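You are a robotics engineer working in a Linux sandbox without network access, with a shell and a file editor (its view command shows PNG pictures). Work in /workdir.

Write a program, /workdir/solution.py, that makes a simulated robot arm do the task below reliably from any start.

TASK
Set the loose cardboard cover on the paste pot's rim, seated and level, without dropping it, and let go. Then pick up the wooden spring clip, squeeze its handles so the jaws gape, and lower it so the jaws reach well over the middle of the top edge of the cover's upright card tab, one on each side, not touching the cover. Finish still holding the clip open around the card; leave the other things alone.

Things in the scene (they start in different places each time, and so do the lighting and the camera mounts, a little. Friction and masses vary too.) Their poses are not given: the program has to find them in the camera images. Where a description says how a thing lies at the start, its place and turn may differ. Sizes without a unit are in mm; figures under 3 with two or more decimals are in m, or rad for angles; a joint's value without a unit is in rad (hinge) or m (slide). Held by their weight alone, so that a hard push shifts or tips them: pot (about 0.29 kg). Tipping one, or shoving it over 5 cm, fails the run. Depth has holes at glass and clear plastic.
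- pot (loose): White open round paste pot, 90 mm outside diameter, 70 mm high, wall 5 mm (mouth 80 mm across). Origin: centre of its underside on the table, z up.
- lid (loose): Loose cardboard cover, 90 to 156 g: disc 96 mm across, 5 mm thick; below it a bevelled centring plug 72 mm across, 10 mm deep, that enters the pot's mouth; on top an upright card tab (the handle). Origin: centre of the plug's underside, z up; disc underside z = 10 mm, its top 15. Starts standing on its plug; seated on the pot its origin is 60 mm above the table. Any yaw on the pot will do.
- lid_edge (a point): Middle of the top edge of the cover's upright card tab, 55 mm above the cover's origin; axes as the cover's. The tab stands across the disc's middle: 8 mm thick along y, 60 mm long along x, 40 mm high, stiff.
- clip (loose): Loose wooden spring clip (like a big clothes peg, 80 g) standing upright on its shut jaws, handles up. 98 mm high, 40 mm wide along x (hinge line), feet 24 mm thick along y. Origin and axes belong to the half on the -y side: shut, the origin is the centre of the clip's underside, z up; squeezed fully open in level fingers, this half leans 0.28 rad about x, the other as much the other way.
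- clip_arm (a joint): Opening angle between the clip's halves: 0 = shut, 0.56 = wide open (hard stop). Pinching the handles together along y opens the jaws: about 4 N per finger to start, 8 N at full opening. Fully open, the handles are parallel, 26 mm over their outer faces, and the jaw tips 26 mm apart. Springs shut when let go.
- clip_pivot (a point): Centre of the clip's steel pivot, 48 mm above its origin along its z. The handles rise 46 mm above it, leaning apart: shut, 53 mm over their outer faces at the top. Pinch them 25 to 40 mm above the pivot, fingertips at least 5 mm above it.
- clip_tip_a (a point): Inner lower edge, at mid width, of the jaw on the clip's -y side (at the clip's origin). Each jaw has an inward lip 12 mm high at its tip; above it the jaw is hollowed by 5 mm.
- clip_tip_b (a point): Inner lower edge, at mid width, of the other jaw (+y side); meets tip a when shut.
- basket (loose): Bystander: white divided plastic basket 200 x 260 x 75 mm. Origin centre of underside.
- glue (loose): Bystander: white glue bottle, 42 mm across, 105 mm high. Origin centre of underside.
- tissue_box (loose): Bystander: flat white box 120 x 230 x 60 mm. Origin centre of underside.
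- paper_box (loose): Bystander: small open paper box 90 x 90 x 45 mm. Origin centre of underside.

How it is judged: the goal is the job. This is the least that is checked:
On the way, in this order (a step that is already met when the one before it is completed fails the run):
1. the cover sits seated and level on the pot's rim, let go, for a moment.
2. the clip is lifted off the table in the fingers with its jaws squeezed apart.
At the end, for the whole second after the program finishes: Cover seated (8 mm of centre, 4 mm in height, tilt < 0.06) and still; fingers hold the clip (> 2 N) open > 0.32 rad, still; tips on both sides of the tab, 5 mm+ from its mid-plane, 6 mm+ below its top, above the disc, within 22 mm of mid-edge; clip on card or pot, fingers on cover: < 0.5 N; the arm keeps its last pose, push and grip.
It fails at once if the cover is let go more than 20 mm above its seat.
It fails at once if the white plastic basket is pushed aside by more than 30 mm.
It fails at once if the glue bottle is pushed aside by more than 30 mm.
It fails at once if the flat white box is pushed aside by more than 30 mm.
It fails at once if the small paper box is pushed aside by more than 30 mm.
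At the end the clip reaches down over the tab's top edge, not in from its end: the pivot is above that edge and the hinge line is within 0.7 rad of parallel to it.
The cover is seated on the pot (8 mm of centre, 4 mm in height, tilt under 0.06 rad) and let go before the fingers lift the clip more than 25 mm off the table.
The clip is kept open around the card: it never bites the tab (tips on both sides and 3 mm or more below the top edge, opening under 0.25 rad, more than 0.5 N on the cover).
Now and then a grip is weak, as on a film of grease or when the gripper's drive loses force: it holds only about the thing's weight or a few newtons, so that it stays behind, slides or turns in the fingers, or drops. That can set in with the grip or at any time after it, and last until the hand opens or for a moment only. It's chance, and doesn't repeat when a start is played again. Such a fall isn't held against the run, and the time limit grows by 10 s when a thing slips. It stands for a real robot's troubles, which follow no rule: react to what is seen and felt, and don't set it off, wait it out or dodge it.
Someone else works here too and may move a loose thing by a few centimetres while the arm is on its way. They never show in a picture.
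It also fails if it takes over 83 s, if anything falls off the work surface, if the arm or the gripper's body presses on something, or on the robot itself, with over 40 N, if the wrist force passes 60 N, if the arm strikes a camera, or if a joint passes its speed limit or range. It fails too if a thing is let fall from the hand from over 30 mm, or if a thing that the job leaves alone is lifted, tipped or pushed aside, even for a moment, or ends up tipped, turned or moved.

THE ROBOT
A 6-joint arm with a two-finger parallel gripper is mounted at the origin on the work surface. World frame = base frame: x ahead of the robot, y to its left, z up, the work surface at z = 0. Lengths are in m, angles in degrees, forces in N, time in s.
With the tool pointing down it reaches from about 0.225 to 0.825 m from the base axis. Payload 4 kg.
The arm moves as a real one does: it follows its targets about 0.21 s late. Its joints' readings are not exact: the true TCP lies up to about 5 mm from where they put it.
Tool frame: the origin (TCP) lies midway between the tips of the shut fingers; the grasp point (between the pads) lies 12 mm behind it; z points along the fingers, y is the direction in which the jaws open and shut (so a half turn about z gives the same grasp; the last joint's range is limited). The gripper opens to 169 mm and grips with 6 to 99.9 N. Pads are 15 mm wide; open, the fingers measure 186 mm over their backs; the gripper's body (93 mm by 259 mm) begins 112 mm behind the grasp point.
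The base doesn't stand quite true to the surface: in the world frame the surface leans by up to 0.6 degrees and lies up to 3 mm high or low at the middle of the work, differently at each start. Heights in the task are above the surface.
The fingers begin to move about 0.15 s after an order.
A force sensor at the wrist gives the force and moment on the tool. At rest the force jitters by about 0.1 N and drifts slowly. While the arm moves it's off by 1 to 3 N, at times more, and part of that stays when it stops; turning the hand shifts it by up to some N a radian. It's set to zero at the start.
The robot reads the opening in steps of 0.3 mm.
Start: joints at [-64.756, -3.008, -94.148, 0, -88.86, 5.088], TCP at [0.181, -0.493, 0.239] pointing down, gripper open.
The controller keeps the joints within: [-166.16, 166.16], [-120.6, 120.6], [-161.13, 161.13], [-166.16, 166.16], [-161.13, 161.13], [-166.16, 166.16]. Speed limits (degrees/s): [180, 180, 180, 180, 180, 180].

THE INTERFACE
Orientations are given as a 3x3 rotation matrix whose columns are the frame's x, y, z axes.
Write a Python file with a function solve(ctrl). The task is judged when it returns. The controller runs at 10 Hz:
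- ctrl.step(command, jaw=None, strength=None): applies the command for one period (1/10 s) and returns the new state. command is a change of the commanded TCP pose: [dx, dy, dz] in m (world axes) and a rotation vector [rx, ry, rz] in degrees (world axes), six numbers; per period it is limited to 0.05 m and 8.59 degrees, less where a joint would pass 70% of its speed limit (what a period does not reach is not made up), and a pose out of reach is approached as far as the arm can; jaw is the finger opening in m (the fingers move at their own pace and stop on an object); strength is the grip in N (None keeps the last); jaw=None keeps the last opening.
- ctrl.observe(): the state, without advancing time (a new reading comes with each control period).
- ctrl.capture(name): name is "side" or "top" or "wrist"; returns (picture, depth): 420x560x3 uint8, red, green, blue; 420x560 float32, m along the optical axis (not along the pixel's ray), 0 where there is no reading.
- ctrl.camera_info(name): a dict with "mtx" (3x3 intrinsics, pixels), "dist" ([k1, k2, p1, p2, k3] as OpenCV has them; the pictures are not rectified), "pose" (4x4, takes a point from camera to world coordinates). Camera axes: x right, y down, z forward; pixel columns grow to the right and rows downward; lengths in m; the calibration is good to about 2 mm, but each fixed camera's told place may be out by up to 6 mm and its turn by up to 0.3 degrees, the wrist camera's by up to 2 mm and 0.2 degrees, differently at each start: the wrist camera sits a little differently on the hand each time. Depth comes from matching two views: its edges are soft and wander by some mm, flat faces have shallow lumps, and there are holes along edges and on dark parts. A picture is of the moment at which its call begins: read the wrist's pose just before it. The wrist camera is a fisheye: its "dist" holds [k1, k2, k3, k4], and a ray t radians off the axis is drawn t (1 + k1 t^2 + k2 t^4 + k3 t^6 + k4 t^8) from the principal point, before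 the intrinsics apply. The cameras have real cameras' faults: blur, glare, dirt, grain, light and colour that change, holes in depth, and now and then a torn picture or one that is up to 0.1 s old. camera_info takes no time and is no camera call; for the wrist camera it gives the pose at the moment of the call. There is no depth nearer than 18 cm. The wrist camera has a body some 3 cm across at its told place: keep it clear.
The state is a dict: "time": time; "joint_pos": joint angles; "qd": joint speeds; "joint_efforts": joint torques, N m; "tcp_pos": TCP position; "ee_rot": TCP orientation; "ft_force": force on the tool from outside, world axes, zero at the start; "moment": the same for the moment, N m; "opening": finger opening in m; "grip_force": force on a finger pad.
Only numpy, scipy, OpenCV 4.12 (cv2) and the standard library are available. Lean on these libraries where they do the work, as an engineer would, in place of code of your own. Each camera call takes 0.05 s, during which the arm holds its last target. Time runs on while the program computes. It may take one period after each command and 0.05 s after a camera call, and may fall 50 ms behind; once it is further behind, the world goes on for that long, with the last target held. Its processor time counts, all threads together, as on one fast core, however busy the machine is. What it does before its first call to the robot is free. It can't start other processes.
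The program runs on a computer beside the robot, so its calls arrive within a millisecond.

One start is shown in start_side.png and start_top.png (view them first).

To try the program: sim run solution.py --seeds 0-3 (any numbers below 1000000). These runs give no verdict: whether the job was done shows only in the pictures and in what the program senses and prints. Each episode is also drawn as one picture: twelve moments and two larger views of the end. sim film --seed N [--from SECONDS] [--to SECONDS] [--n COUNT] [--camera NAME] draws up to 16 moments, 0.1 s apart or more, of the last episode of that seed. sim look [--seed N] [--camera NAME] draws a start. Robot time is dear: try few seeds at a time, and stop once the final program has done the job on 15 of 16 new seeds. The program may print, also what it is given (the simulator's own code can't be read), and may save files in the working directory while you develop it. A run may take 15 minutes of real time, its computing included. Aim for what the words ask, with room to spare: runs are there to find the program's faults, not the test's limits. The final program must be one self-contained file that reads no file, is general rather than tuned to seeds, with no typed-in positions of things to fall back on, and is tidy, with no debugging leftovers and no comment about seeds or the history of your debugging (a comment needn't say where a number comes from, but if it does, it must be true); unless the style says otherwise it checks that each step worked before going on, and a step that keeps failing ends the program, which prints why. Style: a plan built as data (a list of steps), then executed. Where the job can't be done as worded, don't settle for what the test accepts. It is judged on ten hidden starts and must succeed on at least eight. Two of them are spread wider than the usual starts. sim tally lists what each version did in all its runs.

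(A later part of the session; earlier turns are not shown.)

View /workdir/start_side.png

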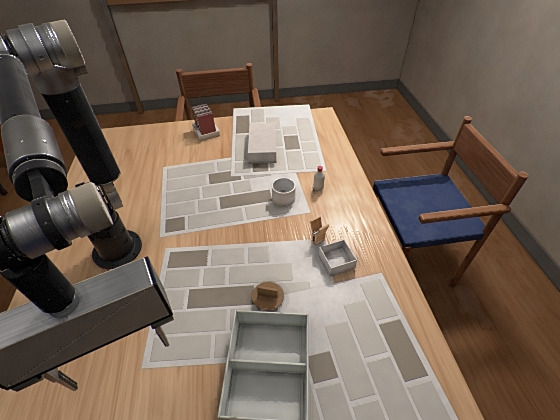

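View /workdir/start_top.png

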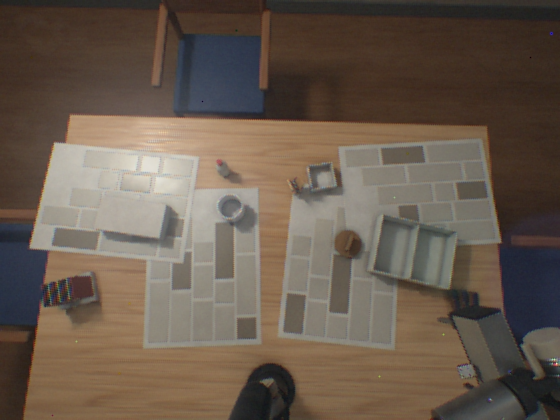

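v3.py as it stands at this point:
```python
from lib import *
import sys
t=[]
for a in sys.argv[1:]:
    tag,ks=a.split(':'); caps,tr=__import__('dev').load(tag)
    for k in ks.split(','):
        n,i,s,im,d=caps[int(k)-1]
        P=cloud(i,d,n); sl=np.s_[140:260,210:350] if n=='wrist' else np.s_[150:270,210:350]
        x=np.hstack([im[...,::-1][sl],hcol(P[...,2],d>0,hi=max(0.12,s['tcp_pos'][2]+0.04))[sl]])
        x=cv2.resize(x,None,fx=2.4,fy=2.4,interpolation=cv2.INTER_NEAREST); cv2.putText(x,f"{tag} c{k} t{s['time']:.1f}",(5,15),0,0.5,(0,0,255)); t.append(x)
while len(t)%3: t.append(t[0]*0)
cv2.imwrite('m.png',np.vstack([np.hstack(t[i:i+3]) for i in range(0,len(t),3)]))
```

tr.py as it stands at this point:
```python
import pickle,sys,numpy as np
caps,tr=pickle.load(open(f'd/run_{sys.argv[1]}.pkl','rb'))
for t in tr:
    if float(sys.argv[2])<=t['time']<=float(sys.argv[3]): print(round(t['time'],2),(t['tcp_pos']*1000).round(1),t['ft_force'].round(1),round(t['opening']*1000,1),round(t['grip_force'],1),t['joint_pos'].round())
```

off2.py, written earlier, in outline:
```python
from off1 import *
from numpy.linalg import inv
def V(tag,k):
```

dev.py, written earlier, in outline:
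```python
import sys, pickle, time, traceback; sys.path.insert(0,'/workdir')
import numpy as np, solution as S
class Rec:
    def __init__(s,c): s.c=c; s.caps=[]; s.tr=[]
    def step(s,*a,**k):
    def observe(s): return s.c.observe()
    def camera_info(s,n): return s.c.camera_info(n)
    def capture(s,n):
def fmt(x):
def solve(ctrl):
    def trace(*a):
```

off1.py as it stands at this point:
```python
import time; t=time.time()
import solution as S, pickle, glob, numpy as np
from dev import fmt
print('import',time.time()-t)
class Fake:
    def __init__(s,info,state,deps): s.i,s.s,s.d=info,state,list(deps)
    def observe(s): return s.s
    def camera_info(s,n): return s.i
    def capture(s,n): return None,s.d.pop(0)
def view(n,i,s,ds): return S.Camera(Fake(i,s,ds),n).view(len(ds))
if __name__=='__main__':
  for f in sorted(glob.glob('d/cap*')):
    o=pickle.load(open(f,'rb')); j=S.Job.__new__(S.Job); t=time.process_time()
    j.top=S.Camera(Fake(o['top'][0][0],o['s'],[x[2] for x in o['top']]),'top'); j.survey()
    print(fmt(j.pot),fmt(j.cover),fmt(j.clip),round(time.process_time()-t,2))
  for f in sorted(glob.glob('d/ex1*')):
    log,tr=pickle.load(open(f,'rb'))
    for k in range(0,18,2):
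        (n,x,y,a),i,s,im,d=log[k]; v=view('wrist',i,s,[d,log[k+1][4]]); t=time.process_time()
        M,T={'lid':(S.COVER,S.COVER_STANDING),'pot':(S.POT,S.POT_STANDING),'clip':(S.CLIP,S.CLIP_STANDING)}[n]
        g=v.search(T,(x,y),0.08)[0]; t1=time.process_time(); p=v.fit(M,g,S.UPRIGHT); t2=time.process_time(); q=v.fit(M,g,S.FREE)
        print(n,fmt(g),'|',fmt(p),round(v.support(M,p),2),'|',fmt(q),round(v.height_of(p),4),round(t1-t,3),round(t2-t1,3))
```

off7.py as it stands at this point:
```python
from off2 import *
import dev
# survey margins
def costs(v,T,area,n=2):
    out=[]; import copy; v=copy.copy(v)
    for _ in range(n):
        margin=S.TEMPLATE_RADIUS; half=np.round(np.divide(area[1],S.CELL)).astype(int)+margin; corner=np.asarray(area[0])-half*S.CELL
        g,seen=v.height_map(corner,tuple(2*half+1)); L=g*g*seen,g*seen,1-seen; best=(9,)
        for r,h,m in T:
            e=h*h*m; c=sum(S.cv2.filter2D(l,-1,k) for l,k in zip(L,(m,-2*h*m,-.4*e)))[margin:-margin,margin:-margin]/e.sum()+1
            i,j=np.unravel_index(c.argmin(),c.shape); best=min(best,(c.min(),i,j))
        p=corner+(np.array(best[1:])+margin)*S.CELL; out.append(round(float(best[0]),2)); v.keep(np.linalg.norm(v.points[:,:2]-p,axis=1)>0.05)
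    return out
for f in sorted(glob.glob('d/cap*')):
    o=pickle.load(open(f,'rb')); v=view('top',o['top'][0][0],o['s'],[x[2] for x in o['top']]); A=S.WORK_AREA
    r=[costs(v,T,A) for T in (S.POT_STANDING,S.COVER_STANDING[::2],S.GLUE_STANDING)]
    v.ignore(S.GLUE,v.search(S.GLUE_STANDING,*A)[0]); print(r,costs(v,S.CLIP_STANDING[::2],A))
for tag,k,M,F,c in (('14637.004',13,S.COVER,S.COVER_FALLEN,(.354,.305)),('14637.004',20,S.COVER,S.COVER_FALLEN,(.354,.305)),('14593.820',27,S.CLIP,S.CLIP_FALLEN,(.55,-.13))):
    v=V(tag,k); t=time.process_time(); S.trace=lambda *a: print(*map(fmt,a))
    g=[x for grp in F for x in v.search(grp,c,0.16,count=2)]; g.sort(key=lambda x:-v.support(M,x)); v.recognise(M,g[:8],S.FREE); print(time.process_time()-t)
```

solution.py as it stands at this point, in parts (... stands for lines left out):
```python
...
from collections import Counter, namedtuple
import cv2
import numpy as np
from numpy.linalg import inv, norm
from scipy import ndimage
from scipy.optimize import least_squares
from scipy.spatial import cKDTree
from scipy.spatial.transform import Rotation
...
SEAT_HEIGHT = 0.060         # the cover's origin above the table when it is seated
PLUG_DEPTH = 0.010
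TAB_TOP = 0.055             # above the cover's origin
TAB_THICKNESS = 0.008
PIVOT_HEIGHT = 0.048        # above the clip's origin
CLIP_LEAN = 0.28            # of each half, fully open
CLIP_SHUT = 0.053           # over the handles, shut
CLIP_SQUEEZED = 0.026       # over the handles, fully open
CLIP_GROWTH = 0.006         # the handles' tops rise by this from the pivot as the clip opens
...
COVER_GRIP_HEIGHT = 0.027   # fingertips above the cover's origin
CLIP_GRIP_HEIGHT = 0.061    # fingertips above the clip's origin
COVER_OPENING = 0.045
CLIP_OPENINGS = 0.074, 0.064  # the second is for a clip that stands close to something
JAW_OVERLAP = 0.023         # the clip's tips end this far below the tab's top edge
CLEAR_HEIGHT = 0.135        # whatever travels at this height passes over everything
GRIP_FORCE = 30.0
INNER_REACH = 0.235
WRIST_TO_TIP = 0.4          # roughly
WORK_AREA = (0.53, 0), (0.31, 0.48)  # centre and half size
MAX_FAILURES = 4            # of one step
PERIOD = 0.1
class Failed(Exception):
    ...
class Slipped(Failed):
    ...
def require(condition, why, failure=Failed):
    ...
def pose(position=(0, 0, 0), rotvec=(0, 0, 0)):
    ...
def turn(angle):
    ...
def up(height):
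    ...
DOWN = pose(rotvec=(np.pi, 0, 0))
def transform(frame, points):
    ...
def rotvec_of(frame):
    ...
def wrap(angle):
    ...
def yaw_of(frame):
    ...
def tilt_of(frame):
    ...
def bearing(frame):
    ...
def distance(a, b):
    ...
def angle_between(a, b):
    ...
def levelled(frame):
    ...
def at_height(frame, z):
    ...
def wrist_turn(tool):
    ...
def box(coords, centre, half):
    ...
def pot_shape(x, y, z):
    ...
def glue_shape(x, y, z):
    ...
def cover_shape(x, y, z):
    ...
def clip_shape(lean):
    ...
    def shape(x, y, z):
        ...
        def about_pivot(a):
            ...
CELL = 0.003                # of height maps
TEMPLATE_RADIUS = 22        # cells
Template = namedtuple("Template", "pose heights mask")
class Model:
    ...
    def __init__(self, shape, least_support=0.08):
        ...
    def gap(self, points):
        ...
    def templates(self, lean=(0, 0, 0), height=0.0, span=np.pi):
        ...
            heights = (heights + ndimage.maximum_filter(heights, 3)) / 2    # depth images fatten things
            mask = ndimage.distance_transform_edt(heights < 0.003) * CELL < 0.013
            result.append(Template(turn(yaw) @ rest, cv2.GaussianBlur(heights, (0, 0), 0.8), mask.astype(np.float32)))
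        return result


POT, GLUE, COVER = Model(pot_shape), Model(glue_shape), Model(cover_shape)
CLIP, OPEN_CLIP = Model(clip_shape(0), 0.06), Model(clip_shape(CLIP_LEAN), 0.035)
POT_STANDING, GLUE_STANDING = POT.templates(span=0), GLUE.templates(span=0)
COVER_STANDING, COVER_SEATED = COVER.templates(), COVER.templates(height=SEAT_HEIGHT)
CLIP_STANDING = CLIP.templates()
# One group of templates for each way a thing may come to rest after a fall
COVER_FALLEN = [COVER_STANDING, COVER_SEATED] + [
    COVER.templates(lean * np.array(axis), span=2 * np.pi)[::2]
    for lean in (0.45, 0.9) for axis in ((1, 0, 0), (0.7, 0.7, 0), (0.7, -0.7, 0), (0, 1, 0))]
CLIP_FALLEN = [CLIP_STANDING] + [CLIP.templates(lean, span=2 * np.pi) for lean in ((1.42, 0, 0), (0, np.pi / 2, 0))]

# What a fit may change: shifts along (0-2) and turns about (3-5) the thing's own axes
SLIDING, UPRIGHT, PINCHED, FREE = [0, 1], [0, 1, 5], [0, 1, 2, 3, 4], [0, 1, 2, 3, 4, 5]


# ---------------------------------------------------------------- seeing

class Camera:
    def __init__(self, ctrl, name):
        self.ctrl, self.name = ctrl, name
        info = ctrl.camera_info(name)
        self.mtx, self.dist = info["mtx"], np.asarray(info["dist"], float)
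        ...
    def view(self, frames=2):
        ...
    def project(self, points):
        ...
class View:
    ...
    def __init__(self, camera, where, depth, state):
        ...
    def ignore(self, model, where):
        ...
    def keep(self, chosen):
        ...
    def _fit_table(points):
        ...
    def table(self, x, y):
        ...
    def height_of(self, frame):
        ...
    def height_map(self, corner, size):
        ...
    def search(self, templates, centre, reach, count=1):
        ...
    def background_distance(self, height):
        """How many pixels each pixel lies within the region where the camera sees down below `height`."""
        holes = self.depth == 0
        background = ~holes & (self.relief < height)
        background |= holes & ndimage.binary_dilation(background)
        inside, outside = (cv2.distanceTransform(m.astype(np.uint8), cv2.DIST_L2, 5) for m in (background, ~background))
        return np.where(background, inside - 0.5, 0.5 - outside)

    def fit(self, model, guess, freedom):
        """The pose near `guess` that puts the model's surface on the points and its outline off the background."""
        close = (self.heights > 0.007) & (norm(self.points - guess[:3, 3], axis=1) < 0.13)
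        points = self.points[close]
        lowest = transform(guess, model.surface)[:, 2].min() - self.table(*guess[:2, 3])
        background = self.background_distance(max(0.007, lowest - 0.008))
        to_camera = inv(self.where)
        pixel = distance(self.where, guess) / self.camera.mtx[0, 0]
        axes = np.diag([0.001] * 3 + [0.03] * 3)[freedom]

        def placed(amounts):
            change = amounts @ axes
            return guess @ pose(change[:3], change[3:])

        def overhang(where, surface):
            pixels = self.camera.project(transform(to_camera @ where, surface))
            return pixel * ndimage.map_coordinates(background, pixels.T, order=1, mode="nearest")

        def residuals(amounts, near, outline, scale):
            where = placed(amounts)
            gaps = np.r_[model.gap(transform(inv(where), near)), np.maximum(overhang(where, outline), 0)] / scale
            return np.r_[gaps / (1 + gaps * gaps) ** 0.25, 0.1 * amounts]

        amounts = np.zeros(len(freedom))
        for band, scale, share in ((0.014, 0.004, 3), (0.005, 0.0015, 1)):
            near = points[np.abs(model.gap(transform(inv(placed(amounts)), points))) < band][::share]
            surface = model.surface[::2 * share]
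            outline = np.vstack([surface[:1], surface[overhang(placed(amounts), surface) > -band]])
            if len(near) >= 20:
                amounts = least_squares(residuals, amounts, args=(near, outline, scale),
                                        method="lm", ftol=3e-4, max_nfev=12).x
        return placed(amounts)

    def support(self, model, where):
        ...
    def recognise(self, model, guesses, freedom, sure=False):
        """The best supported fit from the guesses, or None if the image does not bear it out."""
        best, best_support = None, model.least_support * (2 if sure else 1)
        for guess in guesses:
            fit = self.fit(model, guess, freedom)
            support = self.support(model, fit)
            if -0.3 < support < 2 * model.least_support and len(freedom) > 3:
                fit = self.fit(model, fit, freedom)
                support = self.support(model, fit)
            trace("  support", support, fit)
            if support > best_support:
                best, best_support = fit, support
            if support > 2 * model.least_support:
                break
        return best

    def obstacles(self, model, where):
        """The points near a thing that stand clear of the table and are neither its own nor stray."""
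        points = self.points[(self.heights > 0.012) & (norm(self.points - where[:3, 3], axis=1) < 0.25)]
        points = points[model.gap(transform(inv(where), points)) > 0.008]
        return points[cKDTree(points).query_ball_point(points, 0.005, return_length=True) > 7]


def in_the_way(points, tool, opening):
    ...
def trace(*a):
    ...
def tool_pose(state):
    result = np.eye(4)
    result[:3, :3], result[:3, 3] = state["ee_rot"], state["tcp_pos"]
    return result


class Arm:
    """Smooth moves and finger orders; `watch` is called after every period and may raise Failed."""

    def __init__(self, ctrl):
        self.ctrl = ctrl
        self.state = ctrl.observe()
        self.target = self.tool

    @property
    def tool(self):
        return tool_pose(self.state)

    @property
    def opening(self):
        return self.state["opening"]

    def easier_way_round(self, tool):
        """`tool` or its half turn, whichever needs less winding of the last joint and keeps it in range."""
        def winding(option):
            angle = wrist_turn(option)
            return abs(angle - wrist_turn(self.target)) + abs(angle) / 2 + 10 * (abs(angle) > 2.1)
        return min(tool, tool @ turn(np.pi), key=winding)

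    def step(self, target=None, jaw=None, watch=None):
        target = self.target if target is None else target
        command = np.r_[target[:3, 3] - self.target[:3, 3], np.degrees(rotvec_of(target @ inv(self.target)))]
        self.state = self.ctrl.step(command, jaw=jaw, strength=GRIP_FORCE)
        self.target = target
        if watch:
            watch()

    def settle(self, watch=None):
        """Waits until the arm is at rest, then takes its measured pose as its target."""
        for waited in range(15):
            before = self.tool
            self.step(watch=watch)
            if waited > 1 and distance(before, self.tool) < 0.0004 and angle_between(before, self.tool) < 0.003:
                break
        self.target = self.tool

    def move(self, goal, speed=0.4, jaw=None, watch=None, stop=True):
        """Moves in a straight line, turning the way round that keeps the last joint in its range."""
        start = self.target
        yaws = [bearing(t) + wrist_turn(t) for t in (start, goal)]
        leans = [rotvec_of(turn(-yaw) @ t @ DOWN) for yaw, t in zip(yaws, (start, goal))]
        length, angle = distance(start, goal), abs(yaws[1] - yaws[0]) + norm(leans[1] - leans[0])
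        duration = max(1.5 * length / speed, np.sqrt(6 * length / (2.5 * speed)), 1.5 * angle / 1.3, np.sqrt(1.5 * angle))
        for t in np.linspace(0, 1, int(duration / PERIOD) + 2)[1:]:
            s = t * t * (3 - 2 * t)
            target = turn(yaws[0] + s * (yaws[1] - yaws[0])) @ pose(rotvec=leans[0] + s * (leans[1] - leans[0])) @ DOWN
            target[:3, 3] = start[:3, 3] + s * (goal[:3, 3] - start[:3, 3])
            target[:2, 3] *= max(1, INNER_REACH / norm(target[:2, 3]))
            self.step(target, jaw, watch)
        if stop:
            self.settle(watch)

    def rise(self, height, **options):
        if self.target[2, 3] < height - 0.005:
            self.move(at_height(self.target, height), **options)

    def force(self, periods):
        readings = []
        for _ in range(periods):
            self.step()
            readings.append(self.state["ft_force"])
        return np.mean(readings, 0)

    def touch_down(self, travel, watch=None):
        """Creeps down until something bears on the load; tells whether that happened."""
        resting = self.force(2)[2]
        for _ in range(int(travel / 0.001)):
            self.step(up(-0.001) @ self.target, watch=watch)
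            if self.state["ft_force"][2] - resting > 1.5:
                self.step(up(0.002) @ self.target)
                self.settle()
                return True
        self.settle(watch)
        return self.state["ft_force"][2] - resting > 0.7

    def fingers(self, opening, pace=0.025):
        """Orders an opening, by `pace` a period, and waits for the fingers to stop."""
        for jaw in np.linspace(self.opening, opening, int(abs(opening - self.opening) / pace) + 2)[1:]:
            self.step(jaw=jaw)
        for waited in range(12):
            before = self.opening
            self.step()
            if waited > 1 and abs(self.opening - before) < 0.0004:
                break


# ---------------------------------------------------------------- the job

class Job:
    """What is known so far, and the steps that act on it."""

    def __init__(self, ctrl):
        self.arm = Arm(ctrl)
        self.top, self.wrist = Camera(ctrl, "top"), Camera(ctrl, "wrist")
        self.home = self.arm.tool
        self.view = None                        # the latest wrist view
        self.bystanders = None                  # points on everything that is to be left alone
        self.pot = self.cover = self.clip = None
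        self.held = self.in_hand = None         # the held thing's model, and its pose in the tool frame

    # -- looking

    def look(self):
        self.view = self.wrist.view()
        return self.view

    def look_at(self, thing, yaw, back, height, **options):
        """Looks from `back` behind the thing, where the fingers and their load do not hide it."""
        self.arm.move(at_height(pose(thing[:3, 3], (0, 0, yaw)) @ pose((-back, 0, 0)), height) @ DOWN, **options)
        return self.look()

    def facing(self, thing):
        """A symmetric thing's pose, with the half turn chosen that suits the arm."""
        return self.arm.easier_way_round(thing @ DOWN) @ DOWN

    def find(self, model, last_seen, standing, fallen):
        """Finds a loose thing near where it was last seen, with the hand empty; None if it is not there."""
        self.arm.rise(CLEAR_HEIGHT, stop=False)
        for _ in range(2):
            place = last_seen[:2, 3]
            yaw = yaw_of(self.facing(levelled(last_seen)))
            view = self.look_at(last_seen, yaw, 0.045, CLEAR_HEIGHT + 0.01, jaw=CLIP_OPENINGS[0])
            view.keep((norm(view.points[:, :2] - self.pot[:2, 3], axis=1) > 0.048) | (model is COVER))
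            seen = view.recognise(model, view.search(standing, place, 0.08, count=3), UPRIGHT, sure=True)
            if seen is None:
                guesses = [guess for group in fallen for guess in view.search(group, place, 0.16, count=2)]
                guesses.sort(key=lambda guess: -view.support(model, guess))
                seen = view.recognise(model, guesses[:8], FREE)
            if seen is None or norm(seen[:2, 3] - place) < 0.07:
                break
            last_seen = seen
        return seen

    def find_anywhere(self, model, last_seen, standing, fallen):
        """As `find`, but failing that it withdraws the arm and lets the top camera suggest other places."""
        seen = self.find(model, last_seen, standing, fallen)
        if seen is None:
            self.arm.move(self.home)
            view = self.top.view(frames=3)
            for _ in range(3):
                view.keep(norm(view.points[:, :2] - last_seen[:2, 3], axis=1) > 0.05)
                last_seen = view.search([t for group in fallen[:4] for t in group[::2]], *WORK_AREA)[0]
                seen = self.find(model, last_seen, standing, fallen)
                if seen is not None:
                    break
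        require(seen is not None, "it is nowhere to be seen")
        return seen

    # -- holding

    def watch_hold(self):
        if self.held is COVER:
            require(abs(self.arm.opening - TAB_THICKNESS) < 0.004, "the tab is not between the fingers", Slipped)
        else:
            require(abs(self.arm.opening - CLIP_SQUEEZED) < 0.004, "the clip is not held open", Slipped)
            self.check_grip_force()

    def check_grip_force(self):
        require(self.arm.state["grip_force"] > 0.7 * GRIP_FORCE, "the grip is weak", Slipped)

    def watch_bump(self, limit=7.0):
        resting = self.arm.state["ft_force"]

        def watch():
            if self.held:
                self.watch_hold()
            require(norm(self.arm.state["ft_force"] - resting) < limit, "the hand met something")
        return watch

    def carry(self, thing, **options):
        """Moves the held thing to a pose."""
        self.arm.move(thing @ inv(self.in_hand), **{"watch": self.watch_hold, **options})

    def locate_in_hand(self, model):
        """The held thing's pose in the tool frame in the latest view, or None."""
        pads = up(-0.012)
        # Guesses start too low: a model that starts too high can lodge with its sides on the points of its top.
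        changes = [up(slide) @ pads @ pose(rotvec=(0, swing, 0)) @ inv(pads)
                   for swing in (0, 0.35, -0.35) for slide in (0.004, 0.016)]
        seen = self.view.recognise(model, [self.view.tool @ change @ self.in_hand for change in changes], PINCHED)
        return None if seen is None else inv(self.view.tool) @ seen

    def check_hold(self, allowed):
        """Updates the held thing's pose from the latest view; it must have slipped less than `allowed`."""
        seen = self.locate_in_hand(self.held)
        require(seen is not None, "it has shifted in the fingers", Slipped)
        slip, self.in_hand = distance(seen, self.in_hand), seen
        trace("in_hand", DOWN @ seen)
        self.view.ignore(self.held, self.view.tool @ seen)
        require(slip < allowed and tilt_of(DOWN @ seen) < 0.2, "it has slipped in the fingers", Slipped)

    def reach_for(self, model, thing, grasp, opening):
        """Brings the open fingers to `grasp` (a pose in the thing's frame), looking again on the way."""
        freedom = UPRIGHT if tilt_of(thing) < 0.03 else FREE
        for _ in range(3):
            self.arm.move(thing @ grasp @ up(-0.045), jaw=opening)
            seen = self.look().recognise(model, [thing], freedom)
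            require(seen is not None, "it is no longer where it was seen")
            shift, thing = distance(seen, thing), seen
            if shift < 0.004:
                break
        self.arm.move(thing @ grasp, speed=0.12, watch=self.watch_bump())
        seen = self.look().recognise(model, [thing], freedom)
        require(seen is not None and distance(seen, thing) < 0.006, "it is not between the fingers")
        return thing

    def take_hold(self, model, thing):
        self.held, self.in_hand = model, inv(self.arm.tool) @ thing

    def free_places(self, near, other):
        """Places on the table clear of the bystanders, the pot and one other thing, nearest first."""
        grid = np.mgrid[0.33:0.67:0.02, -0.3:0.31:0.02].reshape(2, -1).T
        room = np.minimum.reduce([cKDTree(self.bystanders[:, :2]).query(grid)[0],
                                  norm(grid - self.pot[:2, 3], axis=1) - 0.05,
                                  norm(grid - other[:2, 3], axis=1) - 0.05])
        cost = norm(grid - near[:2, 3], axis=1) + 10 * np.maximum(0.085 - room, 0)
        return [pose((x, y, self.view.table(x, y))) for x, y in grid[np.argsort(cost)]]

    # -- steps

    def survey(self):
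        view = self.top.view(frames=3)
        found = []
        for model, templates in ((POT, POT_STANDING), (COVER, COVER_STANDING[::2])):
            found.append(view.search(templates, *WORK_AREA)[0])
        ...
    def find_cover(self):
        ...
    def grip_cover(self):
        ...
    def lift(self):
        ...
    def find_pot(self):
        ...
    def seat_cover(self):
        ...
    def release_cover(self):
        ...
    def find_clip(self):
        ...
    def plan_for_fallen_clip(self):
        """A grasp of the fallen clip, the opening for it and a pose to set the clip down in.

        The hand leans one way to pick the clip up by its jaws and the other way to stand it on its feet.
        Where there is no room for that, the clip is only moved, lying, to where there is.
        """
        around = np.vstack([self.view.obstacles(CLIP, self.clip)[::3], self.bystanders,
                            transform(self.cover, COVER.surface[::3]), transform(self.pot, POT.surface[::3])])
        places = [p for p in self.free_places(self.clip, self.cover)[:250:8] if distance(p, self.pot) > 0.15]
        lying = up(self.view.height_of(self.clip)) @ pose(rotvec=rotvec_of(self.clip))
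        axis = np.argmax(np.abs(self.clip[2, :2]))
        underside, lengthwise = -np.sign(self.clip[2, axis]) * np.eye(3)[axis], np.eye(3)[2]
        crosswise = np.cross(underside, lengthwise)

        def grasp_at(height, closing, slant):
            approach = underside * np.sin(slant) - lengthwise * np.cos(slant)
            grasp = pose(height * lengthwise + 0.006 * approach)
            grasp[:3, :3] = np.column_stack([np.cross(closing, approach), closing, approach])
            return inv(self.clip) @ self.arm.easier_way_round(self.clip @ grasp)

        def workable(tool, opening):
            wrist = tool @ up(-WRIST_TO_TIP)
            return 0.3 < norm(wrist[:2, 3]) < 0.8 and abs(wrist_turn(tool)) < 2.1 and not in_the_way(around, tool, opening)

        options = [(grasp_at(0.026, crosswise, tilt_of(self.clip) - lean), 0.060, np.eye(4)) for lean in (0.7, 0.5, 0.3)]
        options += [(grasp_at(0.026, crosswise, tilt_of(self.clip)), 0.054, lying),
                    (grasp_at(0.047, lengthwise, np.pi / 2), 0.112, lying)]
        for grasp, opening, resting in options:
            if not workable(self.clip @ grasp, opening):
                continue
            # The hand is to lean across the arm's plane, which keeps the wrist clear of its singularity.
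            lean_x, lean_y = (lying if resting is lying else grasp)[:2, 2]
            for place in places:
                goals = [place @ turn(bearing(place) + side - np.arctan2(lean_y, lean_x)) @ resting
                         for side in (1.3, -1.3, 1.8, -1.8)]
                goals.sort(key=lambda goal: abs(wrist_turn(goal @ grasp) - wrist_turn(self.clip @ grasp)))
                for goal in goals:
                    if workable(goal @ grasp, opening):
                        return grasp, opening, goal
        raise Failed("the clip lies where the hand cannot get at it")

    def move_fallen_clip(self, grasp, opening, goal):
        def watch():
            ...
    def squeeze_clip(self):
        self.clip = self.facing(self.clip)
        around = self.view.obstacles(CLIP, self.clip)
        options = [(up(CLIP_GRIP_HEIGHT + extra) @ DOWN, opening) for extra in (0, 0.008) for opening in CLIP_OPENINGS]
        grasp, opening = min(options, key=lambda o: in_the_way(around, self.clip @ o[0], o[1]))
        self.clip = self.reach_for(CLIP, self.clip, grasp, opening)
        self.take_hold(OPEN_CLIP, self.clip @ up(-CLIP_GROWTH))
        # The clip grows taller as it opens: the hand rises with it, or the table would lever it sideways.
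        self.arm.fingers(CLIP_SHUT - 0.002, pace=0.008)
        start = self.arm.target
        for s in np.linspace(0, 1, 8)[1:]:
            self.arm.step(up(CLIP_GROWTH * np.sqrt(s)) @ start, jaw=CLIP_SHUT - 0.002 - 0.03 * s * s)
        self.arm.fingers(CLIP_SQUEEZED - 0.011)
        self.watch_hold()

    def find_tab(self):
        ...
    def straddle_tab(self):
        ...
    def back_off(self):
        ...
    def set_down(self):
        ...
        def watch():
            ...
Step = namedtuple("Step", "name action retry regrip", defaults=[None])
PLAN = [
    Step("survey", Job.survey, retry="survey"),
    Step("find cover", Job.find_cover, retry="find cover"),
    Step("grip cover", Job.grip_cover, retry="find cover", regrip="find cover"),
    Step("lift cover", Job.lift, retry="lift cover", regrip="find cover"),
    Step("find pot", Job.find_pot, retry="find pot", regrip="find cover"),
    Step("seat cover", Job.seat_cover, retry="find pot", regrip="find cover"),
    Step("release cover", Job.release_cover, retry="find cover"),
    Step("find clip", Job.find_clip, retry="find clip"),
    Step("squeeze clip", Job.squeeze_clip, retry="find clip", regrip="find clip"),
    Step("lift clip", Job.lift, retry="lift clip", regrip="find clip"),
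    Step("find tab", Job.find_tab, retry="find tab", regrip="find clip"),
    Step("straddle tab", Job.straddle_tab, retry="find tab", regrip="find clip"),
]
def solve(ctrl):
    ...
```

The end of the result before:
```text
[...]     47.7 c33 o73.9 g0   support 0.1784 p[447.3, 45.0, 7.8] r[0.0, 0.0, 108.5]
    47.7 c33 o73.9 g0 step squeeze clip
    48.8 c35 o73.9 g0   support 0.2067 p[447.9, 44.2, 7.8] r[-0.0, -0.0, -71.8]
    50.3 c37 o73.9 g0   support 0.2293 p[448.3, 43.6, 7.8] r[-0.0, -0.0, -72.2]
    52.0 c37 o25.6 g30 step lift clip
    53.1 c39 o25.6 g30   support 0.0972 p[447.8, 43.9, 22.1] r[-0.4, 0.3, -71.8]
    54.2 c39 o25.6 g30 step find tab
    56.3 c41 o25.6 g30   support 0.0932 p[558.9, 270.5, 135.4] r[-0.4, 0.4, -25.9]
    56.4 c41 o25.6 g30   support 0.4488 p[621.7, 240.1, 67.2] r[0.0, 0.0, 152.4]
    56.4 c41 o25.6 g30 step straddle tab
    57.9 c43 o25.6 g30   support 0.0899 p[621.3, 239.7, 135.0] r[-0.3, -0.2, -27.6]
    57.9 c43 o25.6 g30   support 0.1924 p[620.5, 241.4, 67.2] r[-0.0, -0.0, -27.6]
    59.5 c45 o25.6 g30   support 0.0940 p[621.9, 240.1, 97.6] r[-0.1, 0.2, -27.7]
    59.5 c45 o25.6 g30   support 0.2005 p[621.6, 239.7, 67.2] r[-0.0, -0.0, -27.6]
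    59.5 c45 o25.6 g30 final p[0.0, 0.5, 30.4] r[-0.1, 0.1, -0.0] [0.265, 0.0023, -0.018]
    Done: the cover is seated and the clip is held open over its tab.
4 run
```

```bash
cd /workdir; python3 v3.py 14848.085:33,35,37,43,45,47,53,55,57; python3 tr.py 14848.085 35.2 38.2 | cut -c1-60; cat > off8.py <<'E'
from off2 import *
for k in (35,37,45,47,55):
    v=V('14848.085',k)
    for z in (60,67,71,83):
        p=v.fit(S.OPEN_CLIP,v.tool@S.DOWN@S.up(-z/1000),S.PINCHED); print(k,z,fmt(S.DOWN@inv(v.tool)@p),round(v.support(S.OPEN_CLIP,p),3))
E
python3 off8.py
```

View /workdir/m.png

```text
35.34 [ 421.6 -127.    62.5] [-3.7 -1.2  0.3] 73.9 0.0 [ -11
35.44 [ 421.5 -127.    62.4] [-3.7 -1.3  0.3] 69.8 0.0 [ -11
35.54 [ 421.5 -127.    62.4] [-3.7 -1.3  0.4] 62.5 0.0 [ -11
35.64 [ 421.5 -127.    62.4] [-3.5 -1.2  0.4] 55.0 0.0 [ -11
35.74 [ 421.5 -127.    62.4] [-3.7 -1.5  0.7] 51.4 1.2 [ -11
35.84 [ 421.5 -127.    62.4] [-3.6 -1.7  1.2] 51.2 2.9 [ -11
35.94 [ 421.5 -127.    62.4] [-3.5 -1.7  1.3] 51.2 2.9 [ -11
36.04 [ 421.6 -127.    62.5] [-3.5 -1.7  2.4] 50.6 3.3 [ -11
36.14 [ 420.9 -127.1   62.7] [-3.1 -1.7  2.7] 49.2 3.4 [ -11
36.24 [ 420.1 -126.9   63.3] [-3.6 -1.8  0.9] 46.7 3.2 [ -11
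36.34 [ 420.  -126.6   64.3] [-3.7 -1.7  0.3] 43.1 3.2 [ -11
36.44 [ 420.6 -126.3   65.4] [-3.7 -1.4 -0.5] 38.4 3.7 [ -11
36.54 [ 421.1 -126.1   66.5] [-3.8 -1.5 -0.7] 32.2 4.5 [ -11
36.64 [ 421.3 -126.1   67.4] [-3.6 -1.6 -0.4] 25.6 31.5 [ -1
36.74 [ 421.5 -126.2   67.9] [-3.7 -1.4 -0.5] 25.6 29.7 [ -1
36.84 [ 421.6 -126.2   68.1] [-3.9 -1.3 -0.5] 25.6 29.7 [ -1
36.94 [ 421.6 -126.2   68.2] [-3.7 -1.4 -0.4] 25.6 29.7 [ -1
37.04 [ 421.6 -126.2   68.3] [-3.7 -1.2 -0.6] 25.6 29.7 [ -1
37.14 [ 421.6 -126.2   68.8] [-3.6 -1.1 -0.7] 25.6 29.7 [ -1
37.24 [ 421.6 -126.2   70.3] [-3.6 -1.2 -1.1] 25.6 29.7 [ -1
37.34 [ 421.6 -126.4   72.9] [-3.7 -1.4 -0.7] 25.6 29.7 [ -1
37.44 [ 421.6 -126.5   76.1] [-3.7 -1.3 -0.7] 25.6 29.7 [ -1
37.54 [ 421.7 -126.5   79.3] [-3.4 -1.3 -0.5] 25.6 29.7 [ -1
37.64 [ 421.7 -126.6   81.5] [-3.5 -1.3 -0.1] 25.6 29.7 [ -1
37.74 [ 421.6 -126.6   82.6] [-3.6 -1.4 -0.4] 25.6 29.7 [ -1
37.84 [ 421.6 -126.6   83. ] [-3.5 -1.3 -0.5] 25.6 29.7 [ -1
37.94 [ 421.5 -126.7   83.2] [-3.6 -1.3 -0.5] 25.6 29.7 [ -1
import 0.6731786727905273
35 60 p[1.9, -1.9, -58.8] r[-2.5, 4.1, -0.0] -0.097
35 67 p[-0.7, -0.5, -64.8] r[-1.4, 7.8, 0.0] -0.067
35 71 p[-0.4, -0.6, -65.7] r[-1.6, 7.3, -0.0] -0.057
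35 83 p[-1.3, -0.3, -65.8] r[-1.4, 8.0, -0.0] -0.058
37 60 p[0.0, -2.2, -57.0] r[-2.7, 7.1, 0.0] -0.062
37 67 p[-0.9, 0.0, -66.9] r[-1.1, 6.5, -0.0] 0.003
37 71 p[-0.8, -0.7, -66.8] r[-1.8, 7.3, -0.0] -0.007
37 83 p[0.9, -0.1, -66.3] r[-1.0, 5.0, 0.0] -0.007
45 60 p[0.8, -1.6, -57.7] r[-2.4, 7.4, 0.0] -0.077
45 67 p[0.9, 1.1, -66.6] r[-0.4, 6.1, 0.0] -0.011
45 71 p[0.7, 1.2, -66.6] r[-0.4, 5.8, -0.0] -0.009
45 83 p[0.6, 1.1, -66.7] r[-0.4, 5.8, -0.0] -0.009
47 60 p[0.5, -1.8, -57.1] r[-2.5, 6.9, -0.0] -0.101
47 67 p[0.5, 1.0, -65.1] r[-0.4, 6.2, -0.0] -0.022
47 71 p[0.4, 0.9, -65.1] r[-0.4, 6.9, 0.0] -0.036
47 83 p[-0.1, 1.0, -65.0] r[-0.3, 7.7, 0.0] -0.046
55 60 p[-0.1, -0.8, -58.9] r[-2.3, -0.1, -0.0] 0.066
55 67 p[0.3, -0.1, -66.9] r[-1.5, -0.2, 0.0] 0.105
55 71 p[-1.3, 0.0, -66.2] r[-1.2, 4.4, -0.0] 0.028
55 83 p[0.4, -0.0, -66.1] r[-1.1, 4.4, 0.0] -0.024
```

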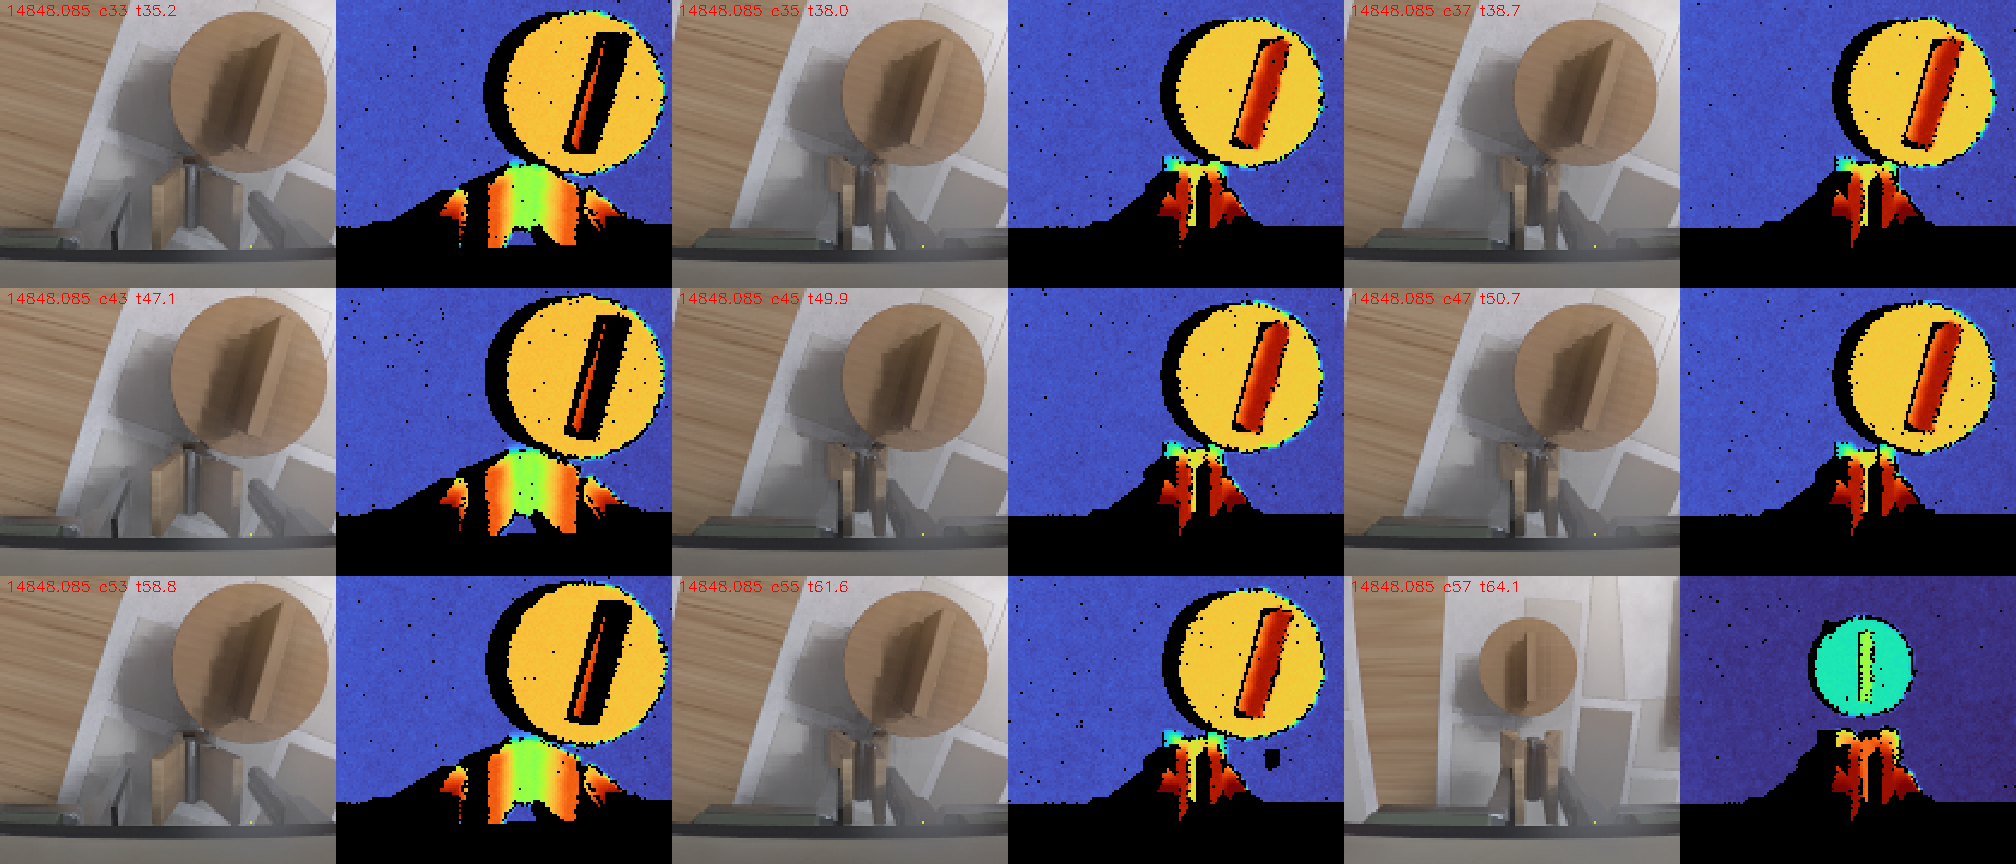

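```bash
cd /workdir; python3 - <<'E'
s=open('solution.py').read()
def rep(a,b):
    global s
    assert s.count(a)==1,(s.count(a),a)
    s=s.replace(a,b)
rep("def fit(self, model, guess, freedom):","def fit(self, model, guess, freedom, stages=(COARSE, FINE)):")
rep("in ((0.014, 0.004, 3), (0.005, 0.0015, 1)):","in stages:")
rep("gaps / (1 + gaps * gaps) ** 0.25","np.sign(gaps) * np.sqrt(np.log1p(gaps * gaps))")
rep("[0, 1, 2, 3, 4, 5]\n","[0, 1, 2, 3, 4, 5]\n# Stages of a fit: how near a point must be to count, the gap at which its pull fades, and thinning\nCOARSE, FINE = (0.014, 0.004, 3), (0.005, 0.002, 1)\n")
a=s.index("            fit = self.fit(model, guess, freedom)\n"); b=s.index("    def obstacles(")
s=s[:a]+'''            # A neighbour can drag the coarse stage off a good guess, and a poor guess may need a second round.
            fits = [self.fit(model, guess, freedom), self.fit(model, guess, freedom, [FINE])]
            if -0.3 < self.support(model, fits[0]) < 2 * model.least_support:
                fits.append(self.fit(model, fits[0], freedom))
            for fit in fits:
                support = self.support(model, fit)
                if support > best_support:
                    best, best_support = fit, support
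            if best_support > 2 * model.least_support:
                break
        trace("  support", best_support, best)
        return best

'''+s[b:]
rep("for slide in (0.004, 0.016)]","for slide in (0.003, 0.014)]")
rep("Model(clip_shape(CLIP_LEAN), 0.035)","Model(clip_shape(CLIP_LEAN), 0.04)")
rep('''        around = np.vstack([self.view.obstacles(CLIP, self.clip)[::3], self.bystanders,
                            transform(self.cover, COVER.surface[::3]), transform(self.pot, POT.surface[::3])])
''','''        around = np.vstack([self.around_clip(), self.bystanders])
''')
rep("        around = self.view.obstacles(CLIP, self.clip)\n","        around = self.around_clip()\n")
rep("    # -- steps\n",'''    def around_clip(self):
        """Points on what the hand has to miss on its way to the clip."""
        return np.vstack([self.view.obstacles(CLIP, self.clip),
                          transform(self.cover, COVER.surface), transform(self.pot, POT.surface)])

    # -- steps
''')
open('solution.py','w').write(s)
E
cat > off9.py <<'E'
from off2 import *
import dev,os
for f in sorted(glob.glob('d/run_*')):
    tag=f[6:-4]
    if float(tag)<14490: continue
    try: caps,tr=dev.load(tag)
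    except Exception: continue
    o=[]
    k=0
    while k<len(caps)-1:
        n,i,s,im,d=caps[k]
        if n!='wrist': k+=1; continue
        if abs(s['opening']-0.0256)<0.001 and s['grip_force']>20:
            j=S.Job.__new__(S.Job); j.view=view(n,i,s,[d,caps[k+1][4]]); j.in_hand=S.DOWN@S.up(-0.067); t=time.process_time()
            p=j.locate_in_hand(S.OPEN_CLIP); t=time.process_time()-t
            o.append('None' if p is None else f"{((S.DOWN@p)[:3,3]*1000).round(1).tolist()}{j.view.support(S.OPEN_CLIP,j.view.tool@p):.2f}/{t:.2f}")
        k+=2
    print(tag,*o)
E
python3 off9.py; python3 off1.py | tail -18 | cut -c1-100; python3 off7.py | tail -6
```

```text
import 0.6028966903686523
14499.239 [-0.8, 0.2, -69.9]0.08/0.03
14499.255 [-0.5, 1.5, -67.9]0.10/0.04 [-0.1, 1.2, -73.6]0.10/0.05 [0.1, 1.4, -74.1]0.09/0.06 [-0.2, 1.4, -74.6]0.09/0.05 [0.4, 1.6, -74.4]0.10/0.05
14593.820 [-0.4, 0.9, -70.1]0.08/0.03
14637.004 [0.3, -1.7, -68.4]0.10/0.04 [0.8, -1.4, -68.2]0.09/0.03 [0.9, -1.3, -68.0]0.09/0.04 [0.4, -1.5, -68.2]0.09/0.03
14637.009 [0.7, -0.3, -68.5]0.10/0.04 [0.4, 0.0, -68.5]0.09/0.04 [0.3, -0.2, -68.4]0.10/0.04 [0.9, -0.0, -68.5]0.10/0.03
14637.022 [-0.4, -1.8, -68.3]0.10/0.04 [-0.4, -1.9, -68.3]0.10/0.04 [-0.5, -2.2, -68.2]0.10/0.04 [-0.7, -1.7, -68.4]0.10/0.03
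14637.059 [0.5, 1.1, -68.6]0.09/0.06 [-0.0, 1.7, -68.3]0.09/0.06 [0.6, 1.0, -68.6]0.10/0.06 [0.3, 1.2, -68.3]0.09/0.05
14848.085 [0.3, 1.1, -66.8]0.10/0.04 [-1.3, -0.4, -67.0]0.10/0.07 [-0.8, 0.0, -67.2]0.09/0.07 [0.7, 1.2, -67.0]0.09/0.04 [0.2, 0.8, -66.0]0.10/0.04 [0.3, -0.0, -66.9]0.10/0.04 [-0.0, 0.4, -67.1]0.10/0.04 [-0.3, 0.2, -67.1]0.10/0.04 [-0.1, 0.3, -67.2]0.10/0.04
14848.266 [0.6, 0.9, -66.7]0.10/0.04 [-0.0, 1.2, -66.5]0.10/0.04 [-0.1, 1.0, -66.5]0.10/0.04 [-0.5, 0.9, -66.4]0.10/0.03
14848.364 [-0.2, 0.7, -69.9]0.08/0.03 [-0.1, -1.0, -68.7]0.08/0.04 [-0.3, -1.6, -68.5]0.08/0.07 [0.1, -1.2, -68.5]0.09/0.03 [0.2, -1.1, -68.9]0.08/0.05
14848.503 [0.2, -0.3, -68.4]0.10/0.04 [0.7, -0.2, -67.3]0.10/0.03 [0.3, 0.0, -67.3]0.10/0.04 [0.6, -0.2, -67.4]0.09/0.05 [0.6, -0.5, -67.3]0.09/0.04
lid p[555.0, 135.0, 5.1] r[0.0, 0.0, 135.0] | p[556.7, 134.1, 5.1] r[0.0, 0.0, 134.5] 0.43 | p[557.0
lid p[555.0, 135.0, 5.3] r[0.0, 0.0, 135.0] | p[557.0, 133.1, 5.3] r[0.0, 0.0, 134.1] 0.41 | p[557.2
lid p[555.0, 135.0, 5.1] r[0.0, 0.0, 135.0] | p[557.1, 133.3, 5.1] r[0.0, 0.0, 132.7] 0.44 | p[557.3
pot p[417.0, 273.0, 5.8] r[0.0, 0.0, 0.0] | p[417.9, 274.7, 5.8] r[0.0, 0.0, 0.0] 0.3 | p[418.0, 273
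pot p[417.0, 273.0, 6.1] r[0.0, 0.0, 0.0] | p[418.4, 274.1, 6.1] r[0.0, 0.0, -0.1] 0.32 | p[418.0, 2
pot p[417.0, 273.0, 6.3] r[0.0, 0.0, 0.0] | p[418.0, 274.3, 6.3] r[0.0, 0.0, 0.1] 0.32 | p[417.0, 27
clip p[474.0, -87.0, 4.2] r[0.0, 0.0, 45.0] | p[477.9, -84.9, 4.2] r[0.0, 0.0, 44.1] 0.17 | p[478.2,
clip p[477.0, -87.0, 4.3] r[0.0, 0.0, 45.0] | p[478.2, -85.2, 4.3] r[0.0, 0.0, 44.8] 0.21 | p[478.1,
clip p[477.0, -87.0, 4.7] r[0.0, 0.0, 45.0] | p[478.1, -85.2, 4.7] r[0.0, 0.0, 45.2] 0.17 | p[479.4,
lid p[513.0, -114.0, -0.2] r[0.0, 0.0, 60.0] | p[512.5, -113.3, -0.2] r[0.0, 0.0, 56.2] 0.43 | p[512
lid p[513.0, -114.0, 0.3] r[0.0, 0.0, 60.0] | p[511.9, -114.2, 0.3] r[0.0, 0.0, 56.6] 0.4 | p[511.7,
lid p[513.0, -114.0, 0.5] r[0.0, 0.0, 60.0] | p[512.9, -113.5, 0.5] r[0.0, 0.0, 57.9] 0.41 | p[512.5
pot p[444.0, 330.0, 0.1] r[0.0, 0.0, 0.0] | p[445.2, 331.7, 0.1] r[0.0, 0.0, 0.5] 0.29 | p[444.3, 33
pot p[444.0, 330.0, 0.6] r[0.0, 0.0, 0.0] | p[445.8, 331.3, 0.6] r[0.0, 0.0, -0.4] 0.29 | p[445.3, 3
pot p[447.0, 333.0, 0.7] r[0.0, 0.0, 0.0] | p[446.0, 331.7, 0.7] r[0.0, 0.0, 0.2] 0.33 | p[446.8, 33
clip p[699.0, 159.0, -2.7] r[0.0, 0.0, 75.0] | p[700.2, 156.2, -2.7] r[0.0, 0.0, 75.8] -0.33 | p[699
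clip p[699.0, 159.0, -2.3] r[0.0, 0.0, 75.0] | p[700.0, 156.7, -2.3] r[0.0, 0.0, 75.4] -0.29 | p[706
clip p[705.0, 153.0, -2.5] r[0.0, 0.0, 135.0] | p[705.1, 153.2, -2.5] r[0.0, 0.0, 135.2] -0.28 | p[7
  support 0.2610 p[394.6, 266.5, 45.7] r[-77.3, -8.5, 140.4]
0.5844549980000018
  support 0.3243 p[393.2, 263.1, 44.4] r[-72.9, -15.1, 131.4]
0.6799106629999976
  support 0.2093 p[583.9, -78.6, 18.7] r[16.7, 108.1, 126.2]
0.3116092760000022
```

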